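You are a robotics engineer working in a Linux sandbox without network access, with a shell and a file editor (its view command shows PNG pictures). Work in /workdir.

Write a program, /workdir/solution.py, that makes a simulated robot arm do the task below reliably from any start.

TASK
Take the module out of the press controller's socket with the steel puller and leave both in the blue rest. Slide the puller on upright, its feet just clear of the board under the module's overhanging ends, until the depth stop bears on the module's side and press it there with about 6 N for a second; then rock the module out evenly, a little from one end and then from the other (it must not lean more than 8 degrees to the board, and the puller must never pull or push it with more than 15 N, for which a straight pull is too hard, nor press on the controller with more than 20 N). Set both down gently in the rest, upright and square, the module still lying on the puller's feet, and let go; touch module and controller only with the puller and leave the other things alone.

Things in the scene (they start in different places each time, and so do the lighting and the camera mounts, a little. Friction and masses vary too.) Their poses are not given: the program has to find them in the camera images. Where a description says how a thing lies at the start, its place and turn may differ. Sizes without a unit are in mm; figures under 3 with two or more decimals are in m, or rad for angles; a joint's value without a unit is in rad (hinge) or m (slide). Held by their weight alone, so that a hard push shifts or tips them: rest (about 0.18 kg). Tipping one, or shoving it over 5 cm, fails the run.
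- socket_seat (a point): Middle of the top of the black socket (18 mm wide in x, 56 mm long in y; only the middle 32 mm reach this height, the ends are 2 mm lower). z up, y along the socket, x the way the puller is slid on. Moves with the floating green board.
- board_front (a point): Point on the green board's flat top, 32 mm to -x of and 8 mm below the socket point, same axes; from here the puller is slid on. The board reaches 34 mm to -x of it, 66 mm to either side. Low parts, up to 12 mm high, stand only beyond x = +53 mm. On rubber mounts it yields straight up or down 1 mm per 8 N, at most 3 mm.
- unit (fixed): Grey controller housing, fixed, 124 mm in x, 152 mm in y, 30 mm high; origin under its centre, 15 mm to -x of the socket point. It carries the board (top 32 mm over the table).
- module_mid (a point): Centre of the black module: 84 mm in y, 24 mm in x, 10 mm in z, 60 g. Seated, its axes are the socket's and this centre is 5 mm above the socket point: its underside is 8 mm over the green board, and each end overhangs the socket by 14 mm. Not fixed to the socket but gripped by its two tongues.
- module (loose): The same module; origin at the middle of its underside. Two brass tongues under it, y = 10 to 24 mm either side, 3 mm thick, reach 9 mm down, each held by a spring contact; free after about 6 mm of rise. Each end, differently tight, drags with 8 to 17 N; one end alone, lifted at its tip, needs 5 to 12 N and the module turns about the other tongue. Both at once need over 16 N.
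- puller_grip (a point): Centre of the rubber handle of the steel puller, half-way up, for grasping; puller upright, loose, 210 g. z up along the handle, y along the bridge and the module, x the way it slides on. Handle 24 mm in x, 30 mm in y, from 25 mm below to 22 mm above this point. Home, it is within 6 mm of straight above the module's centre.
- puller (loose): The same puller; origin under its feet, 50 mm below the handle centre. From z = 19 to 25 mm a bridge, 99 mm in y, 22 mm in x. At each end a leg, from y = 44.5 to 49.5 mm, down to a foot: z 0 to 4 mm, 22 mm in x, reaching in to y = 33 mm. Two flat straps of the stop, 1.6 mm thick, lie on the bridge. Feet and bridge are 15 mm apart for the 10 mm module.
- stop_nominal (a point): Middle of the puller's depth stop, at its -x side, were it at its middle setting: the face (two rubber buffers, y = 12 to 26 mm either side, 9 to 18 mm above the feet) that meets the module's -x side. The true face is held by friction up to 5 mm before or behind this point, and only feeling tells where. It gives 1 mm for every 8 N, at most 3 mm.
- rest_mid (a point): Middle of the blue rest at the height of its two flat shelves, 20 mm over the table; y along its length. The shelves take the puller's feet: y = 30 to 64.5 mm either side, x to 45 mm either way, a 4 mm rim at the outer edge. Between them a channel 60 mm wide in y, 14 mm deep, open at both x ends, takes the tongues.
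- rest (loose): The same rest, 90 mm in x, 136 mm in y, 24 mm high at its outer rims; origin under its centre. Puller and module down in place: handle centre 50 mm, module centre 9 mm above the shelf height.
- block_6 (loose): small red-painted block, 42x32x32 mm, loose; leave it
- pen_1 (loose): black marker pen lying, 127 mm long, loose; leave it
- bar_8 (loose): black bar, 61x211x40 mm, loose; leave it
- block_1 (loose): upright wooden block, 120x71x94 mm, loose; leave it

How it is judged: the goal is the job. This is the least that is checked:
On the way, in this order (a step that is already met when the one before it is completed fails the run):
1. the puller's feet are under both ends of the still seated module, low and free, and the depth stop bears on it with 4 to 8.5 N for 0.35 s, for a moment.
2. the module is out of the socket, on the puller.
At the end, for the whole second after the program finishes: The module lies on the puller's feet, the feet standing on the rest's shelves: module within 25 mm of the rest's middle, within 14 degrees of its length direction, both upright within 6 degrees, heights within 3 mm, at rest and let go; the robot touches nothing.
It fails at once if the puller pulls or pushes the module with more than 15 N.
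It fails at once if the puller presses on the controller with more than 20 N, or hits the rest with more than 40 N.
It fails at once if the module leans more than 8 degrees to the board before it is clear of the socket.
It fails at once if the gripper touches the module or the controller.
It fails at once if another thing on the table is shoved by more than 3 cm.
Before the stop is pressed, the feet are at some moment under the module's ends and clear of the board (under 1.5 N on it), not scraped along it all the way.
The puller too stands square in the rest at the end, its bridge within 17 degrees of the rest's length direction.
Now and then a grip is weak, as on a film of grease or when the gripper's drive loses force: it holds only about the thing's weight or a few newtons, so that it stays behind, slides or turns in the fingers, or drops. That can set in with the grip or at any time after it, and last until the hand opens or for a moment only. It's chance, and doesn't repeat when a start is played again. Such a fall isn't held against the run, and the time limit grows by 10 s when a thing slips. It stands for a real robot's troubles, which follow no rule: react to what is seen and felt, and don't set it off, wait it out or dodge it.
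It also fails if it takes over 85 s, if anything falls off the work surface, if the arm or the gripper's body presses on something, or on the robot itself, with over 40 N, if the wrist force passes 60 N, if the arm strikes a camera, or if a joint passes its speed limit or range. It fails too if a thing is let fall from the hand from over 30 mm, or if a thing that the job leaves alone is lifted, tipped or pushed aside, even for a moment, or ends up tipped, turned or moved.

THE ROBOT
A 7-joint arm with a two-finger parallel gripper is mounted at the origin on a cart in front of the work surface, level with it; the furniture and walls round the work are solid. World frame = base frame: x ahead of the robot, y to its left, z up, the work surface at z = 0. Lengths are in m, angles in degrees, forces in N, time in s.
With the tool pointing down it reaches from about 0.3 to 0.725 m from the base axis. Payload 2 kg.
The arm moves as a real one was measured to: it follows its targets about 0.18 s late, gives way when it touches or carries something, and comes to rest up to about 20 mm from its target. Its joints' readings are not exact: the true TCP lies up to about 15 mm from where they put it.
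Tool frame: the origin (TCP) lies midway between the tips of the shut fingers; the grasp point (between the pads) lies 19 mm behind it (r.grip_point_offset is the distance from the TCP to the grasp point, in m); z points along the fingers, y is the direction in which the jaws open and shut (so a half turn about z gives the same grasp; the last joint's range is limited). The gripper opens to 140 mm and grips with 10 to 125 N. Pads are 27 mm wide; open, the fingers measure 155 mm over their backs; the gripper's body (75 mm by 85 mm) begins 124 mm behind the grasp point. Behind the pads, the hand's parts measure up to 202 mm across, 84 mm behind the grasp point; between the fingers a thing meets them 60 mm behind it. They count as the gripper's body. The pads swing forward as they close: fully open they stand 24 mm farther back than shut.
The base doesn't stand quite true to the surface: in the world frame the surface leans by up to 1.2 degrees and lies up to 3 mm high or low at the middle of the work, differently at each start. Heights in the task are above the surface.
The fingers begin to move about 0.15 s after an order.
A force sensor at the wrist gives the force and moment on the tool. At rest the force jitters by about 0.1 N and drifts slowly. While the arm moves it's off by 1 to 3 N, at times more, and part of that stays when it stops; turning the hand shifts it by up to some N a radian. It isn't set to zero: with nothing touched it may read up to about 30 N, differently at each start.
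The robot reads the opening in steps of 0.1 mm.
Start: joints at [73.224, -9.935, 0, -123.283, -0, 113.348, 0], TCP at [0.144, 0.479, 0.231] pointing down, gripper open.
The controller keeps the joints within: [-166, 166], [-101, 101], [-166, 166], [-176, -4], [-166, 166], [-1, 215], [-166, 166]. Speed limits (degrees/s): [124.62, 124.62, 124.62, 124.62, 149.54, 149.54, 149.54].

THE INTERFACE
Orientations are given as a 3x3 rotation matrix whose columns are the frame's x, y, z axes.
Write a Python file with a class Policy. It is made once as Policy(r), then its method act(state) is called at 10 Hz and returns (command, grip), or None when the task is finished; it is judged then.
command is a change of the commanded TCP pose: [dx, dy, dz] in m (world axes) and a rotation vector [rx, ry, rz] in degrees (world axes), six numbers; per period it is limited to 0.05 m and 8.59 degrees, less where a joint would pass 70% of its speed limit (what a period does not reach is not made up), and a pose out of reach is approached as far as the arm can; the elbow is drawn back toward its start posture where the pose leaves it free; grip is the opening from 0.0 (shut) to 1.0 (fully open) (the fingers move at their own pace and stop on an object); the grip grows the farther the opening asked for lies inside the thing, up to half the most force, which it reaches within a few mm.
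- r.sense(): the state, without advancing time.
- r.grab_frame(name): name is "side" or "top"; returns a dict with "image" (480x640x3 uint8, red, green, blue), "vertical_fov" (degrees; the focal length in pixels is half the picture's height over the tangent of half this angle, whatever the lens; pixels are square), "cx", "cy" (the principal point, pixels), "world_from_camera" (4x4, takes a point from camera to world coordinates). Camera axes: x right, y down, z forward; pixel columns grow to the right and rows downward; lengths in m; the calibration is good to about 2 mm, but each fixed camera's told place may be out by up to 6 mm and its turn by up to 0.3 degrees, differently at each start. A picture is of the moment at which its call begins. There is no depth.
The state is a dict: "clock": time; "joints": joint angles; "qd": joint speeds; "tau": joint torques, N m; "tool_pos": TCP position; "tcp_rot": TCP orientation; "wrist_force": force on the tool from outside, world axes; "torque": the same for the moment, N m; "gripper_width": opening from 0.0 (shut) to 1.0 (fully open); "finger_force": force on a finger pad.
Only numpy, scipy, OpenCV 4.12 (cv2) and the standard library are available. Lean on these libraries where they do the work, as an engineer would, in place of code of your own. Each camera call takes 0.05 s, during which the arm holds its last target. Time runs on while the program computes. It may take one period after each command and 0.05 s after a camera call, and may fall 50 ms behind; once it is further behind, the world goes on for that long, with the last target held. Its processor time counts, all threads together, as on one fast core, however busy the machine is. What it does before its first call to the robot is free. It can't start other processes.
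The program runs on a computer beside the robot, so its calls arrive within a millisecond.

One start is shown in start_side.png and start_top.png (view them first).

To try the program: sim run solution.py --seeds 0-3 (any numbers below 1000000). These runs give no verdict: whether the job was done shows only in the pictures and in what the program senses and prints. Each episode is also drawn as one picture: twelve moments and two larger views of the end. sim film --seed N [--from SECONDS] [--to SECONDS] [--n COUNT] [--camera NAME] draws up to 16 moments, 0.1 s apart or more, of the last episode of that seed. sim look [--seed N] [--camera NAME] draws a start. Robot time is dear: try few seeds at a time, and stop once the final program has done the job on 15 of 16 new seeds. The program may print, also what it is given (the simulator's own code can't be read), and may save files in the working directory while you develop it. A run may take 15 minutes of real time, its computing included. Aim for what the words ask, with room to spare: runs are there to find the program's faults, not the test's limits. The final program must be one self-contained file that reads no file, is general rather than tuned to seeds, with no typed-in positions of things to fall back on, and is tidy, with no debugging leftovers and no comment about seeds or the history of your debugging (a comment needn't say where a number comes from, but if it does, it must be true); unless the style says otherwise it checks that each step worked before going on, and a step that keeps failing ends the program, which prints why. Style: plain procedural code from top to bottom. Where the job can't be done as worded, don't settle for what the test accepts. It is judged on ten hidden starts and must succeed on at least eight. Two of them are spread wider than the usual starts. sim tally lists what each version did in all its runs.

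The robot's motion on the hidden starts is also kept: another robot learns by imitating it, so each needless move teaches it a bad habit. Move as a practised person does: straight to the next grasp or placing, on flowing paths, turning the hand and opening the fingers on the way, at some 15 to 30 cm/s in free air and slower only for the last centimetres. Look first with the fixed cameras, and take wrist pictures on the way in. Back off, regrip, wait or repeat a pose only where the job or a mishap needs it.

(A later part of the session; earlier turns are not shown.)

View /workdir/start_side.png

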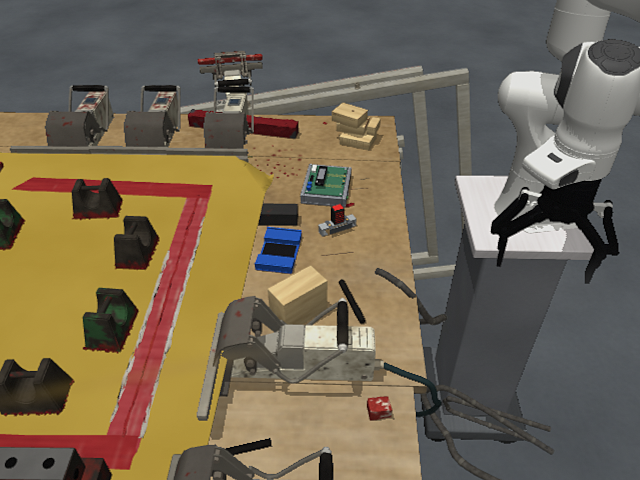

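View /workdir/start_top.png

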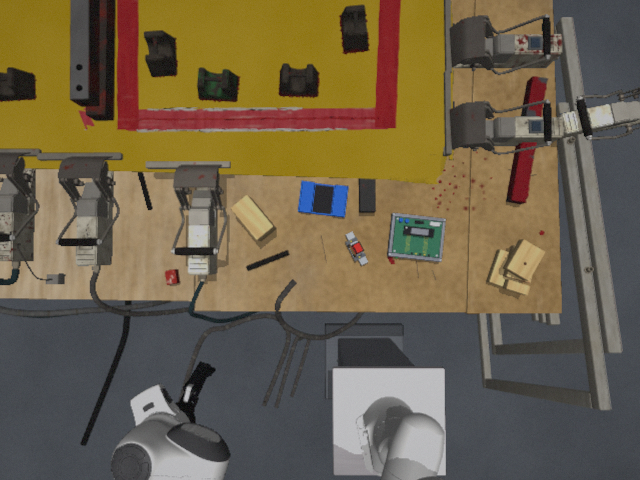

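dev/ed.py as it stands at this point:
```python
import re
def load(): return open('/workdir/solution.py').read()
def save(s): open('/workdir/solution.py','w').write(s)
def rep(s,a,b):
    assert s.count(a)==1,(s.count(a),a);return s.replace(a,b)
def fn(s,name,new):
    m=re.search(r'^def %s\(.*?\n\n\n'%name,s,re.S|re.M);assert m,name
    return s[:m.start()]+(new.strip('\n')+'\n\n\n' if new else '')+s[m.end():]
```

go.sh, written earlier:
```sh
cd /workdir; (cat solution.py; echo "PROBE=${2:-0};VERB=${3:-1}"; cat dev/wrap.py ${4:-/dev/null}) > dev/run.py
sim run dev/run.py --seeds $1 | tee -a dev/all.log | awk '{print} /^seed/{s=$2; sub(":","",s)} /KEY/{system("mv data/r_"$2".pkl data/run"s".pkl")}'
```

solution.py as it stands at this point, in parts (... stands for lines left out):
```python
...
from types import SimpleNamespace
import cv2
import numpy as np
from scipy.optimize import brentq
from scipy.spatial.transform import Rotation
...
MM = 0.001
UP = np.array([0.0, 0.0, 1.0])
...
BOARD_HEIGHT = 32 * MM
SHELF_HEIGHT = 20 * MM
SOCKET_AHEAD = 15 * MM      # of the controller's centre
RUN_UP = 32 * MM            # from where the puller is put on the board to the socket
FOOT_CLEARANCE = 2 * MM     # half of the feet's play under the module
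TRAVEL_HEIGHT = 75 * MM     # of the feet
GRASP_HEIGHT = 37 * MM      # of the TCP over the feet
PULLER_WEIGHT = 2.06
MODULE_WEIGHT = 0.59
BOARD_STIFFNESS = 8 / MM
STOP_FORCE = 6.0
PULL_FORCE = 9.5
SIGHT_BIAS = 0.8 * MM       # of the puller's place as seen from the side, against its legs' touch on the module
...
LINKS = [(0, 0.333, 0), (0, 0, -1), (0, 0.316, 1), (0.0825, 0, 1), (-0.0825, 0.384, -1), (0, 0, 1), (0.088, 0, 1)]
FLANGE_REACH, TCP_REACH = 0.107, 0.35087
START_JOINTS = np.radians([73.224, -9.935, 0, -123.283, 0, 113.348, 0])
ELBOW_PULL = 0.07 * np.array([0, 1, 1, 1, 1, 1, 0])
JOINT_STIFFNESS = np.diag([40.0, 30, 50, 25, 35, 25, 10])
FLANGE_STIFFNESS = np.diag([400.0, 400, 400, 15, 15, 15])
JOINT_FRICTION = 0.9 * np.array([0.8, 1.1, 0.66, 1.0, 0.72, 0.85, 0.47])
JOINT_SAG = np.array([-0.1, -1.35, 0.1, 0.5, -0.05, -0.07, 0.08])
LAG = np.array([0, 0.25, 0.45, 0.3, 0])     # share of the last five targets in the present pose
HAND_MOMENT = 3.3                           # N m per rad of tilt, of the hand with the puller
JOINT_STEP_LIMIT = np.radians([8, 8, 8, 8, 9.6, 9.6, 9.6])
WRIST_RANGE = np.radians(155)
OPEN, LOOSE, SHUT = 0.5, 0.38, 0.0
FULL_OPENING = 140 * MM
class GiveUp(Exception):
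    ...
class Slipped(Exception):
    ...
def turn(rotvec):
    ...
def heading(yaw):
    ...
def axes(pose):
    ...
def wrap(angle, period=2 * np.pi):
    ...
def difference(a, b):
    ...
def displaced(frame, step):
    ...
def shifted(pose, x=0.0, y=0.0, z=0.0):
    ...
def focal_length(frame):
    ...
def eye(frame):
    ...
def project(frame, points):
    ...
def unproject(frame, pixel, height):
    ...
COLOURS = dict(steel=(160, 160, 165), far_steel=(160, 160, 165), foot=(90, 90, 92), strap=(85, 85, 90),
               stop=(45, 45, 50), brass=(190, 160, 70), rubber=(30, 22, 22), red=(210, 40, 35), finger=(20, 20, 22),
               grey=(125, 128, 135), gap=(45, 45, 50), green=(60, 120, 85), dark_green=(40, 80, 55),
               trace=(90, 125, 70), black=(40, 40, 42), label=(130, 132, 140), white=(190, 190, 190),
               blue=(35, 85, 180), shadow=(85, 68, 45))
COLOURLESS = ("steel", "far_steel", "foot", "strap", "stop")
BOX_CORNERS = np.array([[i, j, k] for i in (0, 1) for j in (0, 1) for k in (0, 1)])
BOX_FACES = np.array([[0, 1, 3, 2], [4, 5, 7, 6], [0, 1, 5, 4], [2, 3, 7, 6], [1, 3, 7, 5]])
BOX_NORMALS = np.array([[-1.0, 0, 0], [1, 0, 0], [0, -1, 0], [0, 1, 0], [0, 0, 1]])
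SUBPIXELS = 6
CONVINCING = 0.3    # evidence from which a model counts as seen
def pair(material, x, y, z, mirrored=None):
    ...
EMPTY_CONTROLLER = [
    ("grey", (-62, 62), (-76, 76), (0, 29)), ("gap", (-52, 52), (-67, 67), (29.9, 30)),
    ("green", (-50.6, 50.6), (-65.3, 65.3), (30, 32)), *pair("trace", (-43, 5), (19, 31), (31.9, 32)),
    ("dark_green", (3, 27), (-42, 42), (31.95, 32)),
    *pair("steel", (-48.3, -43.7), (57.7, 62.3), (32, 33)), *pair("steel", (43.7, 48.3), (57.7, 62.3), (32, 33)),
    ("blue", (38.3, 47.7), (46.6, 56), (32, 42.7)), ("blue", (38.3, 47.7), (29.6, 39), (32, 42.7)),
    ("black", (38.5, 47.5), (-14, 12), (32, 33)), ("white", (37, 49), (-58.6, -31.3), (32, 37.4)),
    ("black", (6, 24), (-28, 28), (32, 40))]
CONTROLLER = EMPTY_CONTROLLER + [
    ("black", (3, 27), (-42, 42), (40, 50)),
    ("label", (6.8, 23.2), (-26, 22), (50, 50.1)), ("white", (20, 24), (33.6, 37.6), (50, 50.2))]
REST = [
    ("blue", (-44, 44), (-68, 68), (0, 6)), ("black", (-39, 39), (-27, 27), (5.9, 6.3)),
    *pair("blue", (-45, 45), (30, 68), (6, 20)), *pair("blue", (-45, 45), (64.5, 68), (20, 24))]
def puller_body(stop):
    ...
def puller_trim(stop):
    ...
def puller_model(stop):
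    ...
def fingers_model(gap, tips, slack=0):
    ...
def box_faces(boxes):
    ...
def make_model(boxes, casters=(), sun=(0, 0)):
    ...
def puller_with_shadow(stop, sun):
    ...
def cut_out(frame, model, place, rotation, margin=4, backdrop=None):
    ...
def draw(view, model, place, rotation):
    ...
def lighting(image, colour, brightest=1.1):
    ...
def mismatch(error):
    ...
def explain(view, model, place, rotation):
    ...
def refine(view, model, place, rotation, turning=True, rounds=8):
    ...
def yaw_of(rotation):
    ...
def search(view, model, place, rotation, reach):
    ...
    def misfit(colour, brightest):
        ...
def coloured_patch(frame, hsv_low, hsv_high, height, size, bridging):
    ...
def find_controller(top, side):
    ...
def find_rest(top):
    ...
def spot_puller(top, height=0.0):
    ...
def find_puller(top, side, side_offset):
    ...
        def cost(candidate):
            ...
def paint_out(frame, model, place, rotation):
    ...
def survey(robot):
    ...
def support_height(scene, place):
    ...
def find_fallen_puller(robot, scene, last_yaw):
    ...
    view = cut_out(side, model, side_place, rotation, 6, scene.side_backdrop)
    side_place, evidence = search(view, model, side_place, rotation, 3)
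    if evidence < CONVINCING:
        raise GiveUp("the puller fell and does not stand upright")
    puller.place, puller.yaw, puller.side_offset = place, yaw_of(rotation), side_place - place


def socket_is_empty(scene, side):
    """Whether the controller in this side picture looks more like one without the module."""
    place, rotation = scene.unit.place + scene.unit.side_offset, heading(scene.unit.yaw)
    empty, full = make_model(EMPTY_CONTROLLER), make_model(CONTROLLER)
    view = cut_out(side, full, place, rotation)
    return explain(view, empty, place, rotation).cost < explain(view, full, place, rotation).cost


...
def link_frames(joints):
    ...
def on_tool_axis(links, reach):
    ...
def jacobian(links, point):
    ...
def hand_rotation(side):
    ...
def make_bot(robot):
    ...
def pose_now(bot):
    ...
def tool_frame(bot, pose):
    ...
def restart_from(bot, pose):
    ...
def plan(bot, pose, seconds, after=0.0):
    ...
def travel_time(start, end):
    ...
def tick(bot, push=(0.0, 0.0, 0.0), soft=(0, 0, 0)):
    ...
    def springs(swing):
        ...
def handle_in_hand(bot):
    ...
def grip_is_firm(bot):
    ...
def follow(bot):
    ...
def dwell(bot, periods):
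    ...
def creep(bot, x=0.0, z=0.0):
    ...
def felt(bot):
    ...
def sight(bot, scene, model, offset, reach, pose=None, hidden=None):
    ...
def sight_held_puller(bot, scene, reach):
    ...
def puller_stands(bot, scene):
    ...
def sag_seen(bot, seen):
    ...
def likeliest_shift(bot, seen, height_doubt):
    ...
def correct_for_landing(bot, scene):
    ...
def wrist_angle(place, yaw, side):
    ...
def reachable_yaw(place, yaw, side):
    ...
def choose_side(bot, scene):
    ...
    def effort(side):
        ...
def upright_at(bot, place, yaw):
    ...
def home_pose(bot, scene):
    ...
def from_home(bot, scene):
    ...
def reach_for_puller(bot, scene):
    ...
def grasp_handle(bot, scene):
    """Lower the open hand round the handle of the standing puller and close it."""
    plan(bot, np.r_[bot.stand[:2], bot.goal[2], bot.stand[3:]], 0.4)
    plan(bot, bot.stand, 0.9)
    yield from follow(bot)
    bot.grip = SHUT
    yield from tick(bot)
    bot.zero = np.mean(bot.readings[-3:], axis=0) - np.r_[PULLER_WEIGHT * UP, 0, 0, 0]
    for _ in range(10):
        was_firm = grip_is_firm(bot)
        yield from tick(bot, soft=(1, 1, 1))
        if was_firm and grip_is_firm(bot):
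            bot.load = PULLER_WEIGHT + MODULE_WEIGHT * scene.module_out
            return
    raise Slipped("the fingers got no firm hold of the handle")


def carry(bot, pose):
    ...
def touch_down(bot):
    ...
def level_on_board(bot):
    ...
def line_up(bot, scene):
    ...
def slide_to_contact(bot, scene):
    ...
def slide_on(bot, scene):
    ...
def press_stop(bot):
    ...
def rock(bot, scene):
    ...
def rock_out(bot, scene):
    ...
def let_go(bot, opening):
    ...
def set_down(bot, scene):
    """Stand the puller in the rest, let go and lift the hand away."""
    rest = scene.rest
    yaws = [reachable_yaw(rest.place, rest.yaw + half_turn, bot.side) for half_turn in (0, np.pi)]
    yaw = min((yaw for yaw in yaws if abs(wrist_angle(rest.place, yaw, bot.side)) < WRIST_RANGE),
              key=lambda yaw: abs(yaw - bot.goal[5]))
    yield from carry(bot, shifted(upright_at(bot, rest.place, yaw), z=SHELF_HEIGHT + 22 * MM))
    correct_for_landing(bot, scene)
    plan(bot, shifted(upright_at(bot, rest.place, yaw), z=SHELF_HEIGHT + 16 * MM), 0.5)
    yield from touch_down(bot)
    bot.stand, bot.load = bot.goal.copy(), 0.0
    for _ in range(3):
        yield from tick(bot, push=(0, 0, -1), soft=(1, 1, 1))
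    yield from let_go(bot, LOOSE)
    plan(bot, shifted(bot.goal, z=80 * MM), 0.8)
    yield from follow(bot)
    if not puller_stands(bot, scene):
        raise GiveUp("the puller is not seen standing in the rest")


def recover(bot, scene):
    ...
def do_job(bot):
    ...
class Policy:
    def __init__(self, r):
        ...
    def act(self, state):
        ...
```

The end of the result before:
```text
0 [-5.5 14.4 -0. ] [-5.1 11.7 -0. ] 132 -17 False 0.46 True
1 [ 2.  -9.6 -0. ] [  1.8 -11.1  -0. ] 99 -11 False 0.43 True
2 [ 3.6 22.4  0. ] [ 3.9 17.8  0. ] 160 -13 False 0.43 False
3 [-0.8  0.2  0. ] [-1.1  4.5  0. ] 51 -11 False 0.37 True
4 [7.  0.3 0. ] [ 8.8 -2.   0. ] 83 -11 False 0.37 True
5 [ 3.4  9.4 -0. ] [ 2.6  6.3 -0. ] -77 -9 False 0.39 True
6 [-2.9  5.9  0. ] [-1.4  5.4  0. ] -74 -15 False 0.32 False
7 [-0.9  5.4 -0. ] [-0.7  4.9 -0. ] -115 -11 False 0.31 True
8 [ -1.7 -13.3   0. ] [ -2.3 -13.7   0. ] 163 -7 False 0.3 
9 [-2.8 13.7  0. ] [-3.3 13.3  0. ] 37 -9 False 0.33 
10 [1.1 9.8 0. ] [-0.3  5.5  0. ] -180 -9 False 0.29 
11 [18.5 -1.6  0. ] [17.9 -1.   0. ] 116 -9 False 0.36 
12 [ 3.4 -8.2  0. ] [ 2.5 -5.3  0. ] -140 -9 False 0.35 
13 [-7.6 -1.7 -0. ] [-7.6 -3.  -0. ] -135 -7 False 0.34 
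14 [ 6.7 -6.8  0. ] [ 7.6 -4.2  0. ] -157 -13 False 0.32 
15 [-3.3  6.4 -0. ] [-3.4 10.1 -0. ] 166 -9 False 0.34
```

```bash
cd /workdir; python3 - <<'E'
import sys;sys.path.insert(0,'/workdir/dev')
from ed import *
s=load()
s=fn(s,'socket_is_empty','''
def socket_is_empty(robot, scene):
    """Whether, from above, the controller looks more like one without the module."""
    place, rotation = scene.unit.place, heading(scene.unit.yaw)
    empty, full = make_model(EMPTY_CONTROLLER), make_model(CONTROLLER)
    view = cut_out(robot.grab_frame("top"), full, place, rotation)
    return explain(view, empty, place, rotation).cost < explain(view, full, place, rotation).cost
''')
s=rep(s,'''standing in the rest")
''','''standing in the rest")
    if not socket_is_empty(bot.robot, scene):
        raise GiveUp("the socket is not seen to be empty")
''')
s=rep(s,"            bot.load = PULLER_WEIGHT + MOD","            bot.shift += (bot.stand - pose_now(bot))[:3]\n            bot.load = PULLER_WEIGHT + MOD")
save(s)
E
bash dev/go.sh 2 1; bash dev/go.sh 8-14 1
```

```text
seed 2: ran (1.87 s, 0.37 s of it while the program computed)
  peaks (forces smoothed over 0.04 s; joint_speed as a share of its limit): {'wrist_N': 0.04, 'joint_speed': 0.0}
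  printed:
    Traceback (most recent call last):
      File "/workdir/dev/run.py", line 987, in act
        try: o=super().act(st)
               ~~~~~~~~~~~^^^^
      File "/workdir/dev/run.py", line 950, in act
        return next(self.steps, None)
      File "/workdir/dev/run.py", line 923, in do_job
        scene = survey(bot.robot)
      File "/workdir/dev/run.py", line 960, in survey
        s=_survey(bot);REC['scene']=s;print('KEY %.6f'%eye(s.frames[0])[0],'unit',s.unit.place,'%.0f'%np.degrees(s.unit.yaw),'puller',s.puller.place,'%.0f'%np.degrees(s.puller.yaw),s.puller.stop,'t %.2f'%bot.robot.sense()['clock']);return s
                                                           ^^^^^^^^
    AttributeError: 'types.SimpleNamespace' object has no attribute 'frames'
1 run
seed 8: ran (1.78 s, 0.28 s of it while the program computed)
  peaks (forces smoothed over 0.04 s; joint_speed as a share of its limit): {'wrist_N': 0.07, 'joint_speed': 0.0}
  printed:
    Traceback (most recent call last):
      File "/workdir/dev/run.py", line 987, in act
        try: o=super().act(st)
               ~~~~~~~~~~~^^^^
      File "/workdir/dev/run.py", line 950, in act
        return next(self.steps, None)
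      File "/workdir/dev/run.py", line 923, in do_job
        scene = survey(bot.robot)
      File "/workdir/dev/run.py", line 960, in survey
        s=_survey(bot);REC['scene']=s;print('KEY %.6f'%eye(s.frames[0])[0],'unit',s.unit.place,'%.0f'%np.degrees(s.unit.yaw),'puller',s.puller.place,'%.0f'%np.degrees(s.puller.yaw),s.puller.stop,'t %.2f'%bot.robot.sense()['clock']);return s
                                                           ^^^^^^^^
    AttributeError: 'types.SimpleNamespace' object has no attribute 'frames'
seed 9: ran (1.81 s, 0.31 s of it while the program computed)
  peaks (forces smoothed over 0.04 s; joint_speed as a share of its limit): {'wrist_N': 0.04, 'joint_speed': 0.0}
  printed:
    Traceback (most recent call last):
      File "/workdir/dev/run.py", line 987, in act
        try: o=super().act(st)
               ~~~~~~~~~~~^^^^
      File "/workdir/dev/run.py", line 950, in act
        return next(self.steps, None)
      File "/workdir/dev/run.py", line 923, in do_job
        scene = survey(bot.robot)
      File "/workdir/dev/run.py", line 960, in survey
        s=_survey(bot);REC['scene']=s;print('KEY %.6f'%eye(s.frames[0])[0],'unit',s.unit.place,'%.0f'%np.degrees(s.unit.yaw),'puller',s.puller.place,'%.0f'%np.degrees(s.puller.yaw),s.puller.stop,'t %.2f'%bot.robot.sense()['clock']);return s
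                                                           ^^^^^^^^
    AttributeError: 'types.SimpleNamespace' object has no attribute 'frames'
seed 10: ran (1.77 s, 0.27 s of it while the program computed)
  peaks (forces smoothed over 0.04 s; joint_speed as a share of its limit): {'wrist_N': 0.07, 'joint_speed': 0.0}
  printed:
    Traceback (most recent call last):
      File "/workdir/dev/run.py", line 987, in act
        try: o=super().act(st)
               ~~~~~~~~~~~^^^^
      File "/workdir/dev/run.py", line 950, in act
        return next(self.steps, None)
      File "/workdir/dev/run.py", line 923, in do_job
        scene = survey(bot.robot)
      File "/workdir/dev/run.py", line 960, in survey
        s=_survey(bot);REC['scene']=s;print('KEY %.6f'%eye(s.frames[0])[0],'unit',s.unit.place,'%.0f'%np.degrees(s.unit.yaw),'puller',s.puller.place,'%.0f'%np.degrees(s.puller.yaw),s.puller.stop,'t %.2f'%bot.robot.sense()['clock']);return s
                                                           ^^^^^^^^
    AttributeError: 'types.SimpleNamespace' object has no attribute 'frames'
seed 11: ran (1.83 s, 0.33 s of it while the program computed)
  peaks (forces smoothed over 0.04 s; joint_speed as a share of its limit): {'wrist_N': 0.03, 'joint_speed': 0.0}
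  printed:
    Traceback (most recent call last):
      File "/workdir/dev/run.py", line 987, in act
        try: o=super().act(st)
               ~~~~~~~~~~~^^^^
      File "/workdir/dev/run.py", line 950, in act
        return next(self.steps, None)
      File "/workdir/dev/run.py", line 923, in do_job
        scene = survey(bot.robot)
      File "/workdir/dev/run.py", line 960, in survey
        s=_survey(bot);REC['scene']=s;print('KEY %.6f'%eye(s.frames[0])[0],'unit',s.unit.place,'%.0f'%np.degrees(s.unit.yaw),'puller',s.puller.place,'%.0f'%np.degrees(s.puller.yaw),s.puller.stop,'t %.2f'%bot.robot.sense()['clock']);return s
                                                           ^^^^^^^^
    AttributeError: 'types.SimpleNamespace' object has no attribute 'frames'
seed 12: ran (1.82 s, 0.32 s of it while the program computed)
  peaks (forces smoothed over 0.04 s; joint_speed as a share of its limit): {'wrist_N': 0.03, 'joint_speed': 0.0}
  printed:
    Traceback (most recent call last):
      File "/workdir/dev/run.py", line 987, in act
        try: o=super().act(st)
               ~~~~~~~~~~~^^^^
      File "/workdir/dev/run.py", line 950, in act
        return next(self.steps, None)
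      File "/workdir/dev/run.py", line 923, in do_job
        scene = survey(bot.robot)
      File "/workdir/dev/run.py", line 960, in survey
        s=_survey(bot);REC['scene']=s;print('KEY %.6f'%eye(s.frames[0])[0],'unit',s.unit.place,'%.0f'%np.degrees(s.unit.yaw),'puller',s.puller.place,'%.0f'%np.degrees(s.puller.yaw),s.puller.stop,'t %.2f'%bot.robot.sense()['clock']);return s
                                                           ^^^^^^^^
    AttributeError: 'types.SimpleNamespace' object has no attribute 'frames'
seed 13: ran (1.82 s, 0.32 s of it while the program computed)
  peaks (forces smoothed over 0.04 s; joint_speed as a share of its limit): {'wrist_N': 0.06, 'joint_speed': 0.0}
  printed:
    Traceback (most recent call last):
      File "/workdir/dev/run.py", line 987, in act
        try: o=super().act(st)
               ~~~~~~~~~~~^^^^
      File "/workdir/dev/run.py", line 950, in act
        return next(self.steps, None)
      File "/workdir/dev/run.py", line 923, in do_job
        scene = survey(bot.robot)
      File "/workdir/dev/run.py", line 960, in survey
        s=_survey(bot);REC['scene']=s;print('KEY %.6f'%eye(s.frames[0])[0],'unit',s.unit.place,'%.0f'%np.degrees(s.unit.yaw),'puller',s.puller.place,'%.0f'%np.degrees(s.puller.yaw),s.puller.stop,'t %.2f'%bot.robot.sense()['clock']);return s
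                                                           ^^^^^^^^
    AttributeError: 'types.SimpleNamespace' object has no attribute 'frames'
seed 14: ran (1.82 s, 0.32 s of it while the program computed)
  peaks (forces smoothed over 0.04 s; joint_speed as a share of its limit): {'wrist_N': 0.05, 'joint_speed': 0.0}
  printed:
    Traceback (most recent call last):
      File "/workdir/dev/run.py", line 987, in act
        try: o=super().act(st)
               ~~~~~~~~~~~^^^^
      File "/workdir/dev/run.py", line 950, in act
        return next(self.steps, None)
      File "/workdir/dev/run.py", line 923, in do_job
        scene = survey(bot.robot)
      File "/workdir/dev/run.py", line 960, in survey
        s=_survey(bot);REC['scene']=s;print('KEY %.6f'%eye(s.frames[0])[0],'unit',s.unit.place,'%.0f'%np.degrees(s.unit.yaw),'puller',s.puller.place,'%.0f'%np.degrees(s.puller.yaw),s.puller.stop,'t %.2f'%bot.robot.sense()['clock']);return s
                                                           ^^^^^^^^
    AttributeError: 'types.SimpleNamespace' object has no attribute 'frames'
7 run
mv: cannot stat 'data/r_%.6f%eye(s.frames[0])[0],unit,s.unit.place,%.0f%np.degrees(s.unit.yaw),puller,s.puller.place,%.0f%np.degrees(s.puller.yaw),s.puller.stop,t.pkl': No such file or directory
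mv: cannot stat 'data/r_%.6f%eye(s.frames[0])[0],unit,s.unit.place,%.0f%np.degrees(s.unit.yaw),puller,s.puller.place,%.0f%np.degrees(s.puller.yaw),s.puller.stop,t.pkl': No such file or directory
mv: cannot stat 'data/r_%.6f%eye(s.frames[0])[0],unit,s.unit.place,%.0f%np.degrees(s.unit.yaw),puller,s.puller.place,%.0f%np.degrees(s.puller.yaw),s.puller.stop,t.pkl': No such file or directory
mv: cannot stat 'data/r_%.6f%eye(s.frames[0])[0],unit,s.unit.place,%.0f%np.degrees(s.unit.yaw),puller,s.puller.place,%.0f%np.degrees(s.puller.yaw),s.puller.stop,t.pkl': No such file or directory
mv: cannot stat 'data/r_%.6f%eye(s.frames[0])[0],unit,s.unit.place,%.0f%np.degrees(s.unit.yaw),puller,s.puller.place,%.0f%np.degrees(s.puller.yaw),s.puller.stop,t.pkl': No such file or directory
mv: cannot stat 'data/r_%.6f%eye(s.frames[0])[0],unit,s.unit.place,%.0f%np.degrees(s.unit.yaw),puller,s.puller.place,%.0f%np.degrees(s.puller.yaw),s.puller.stop,t.pkl': No such file or directory
mv: cannot stat 'data/r_%.6f%eye(s.frames[0])[0],unit,s.unit.place,%.0f%np.degrees(s.unit.yaw),puller,s.puller.place,%.0f%np.degrees(s.puller.yaw),s.puller.stop,t.pkl': No such file or directory
mv: cannot stat 'data/r_%.6f%eye(s.frames[0])[0],unit,s.unit.place,%.0f%np.degrees(s.unit.yaw),puller,s.puller.place,%.0f%np.degrees(s.puller.yaw),s.puller.stop,t.pkl': No such file or directory
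```

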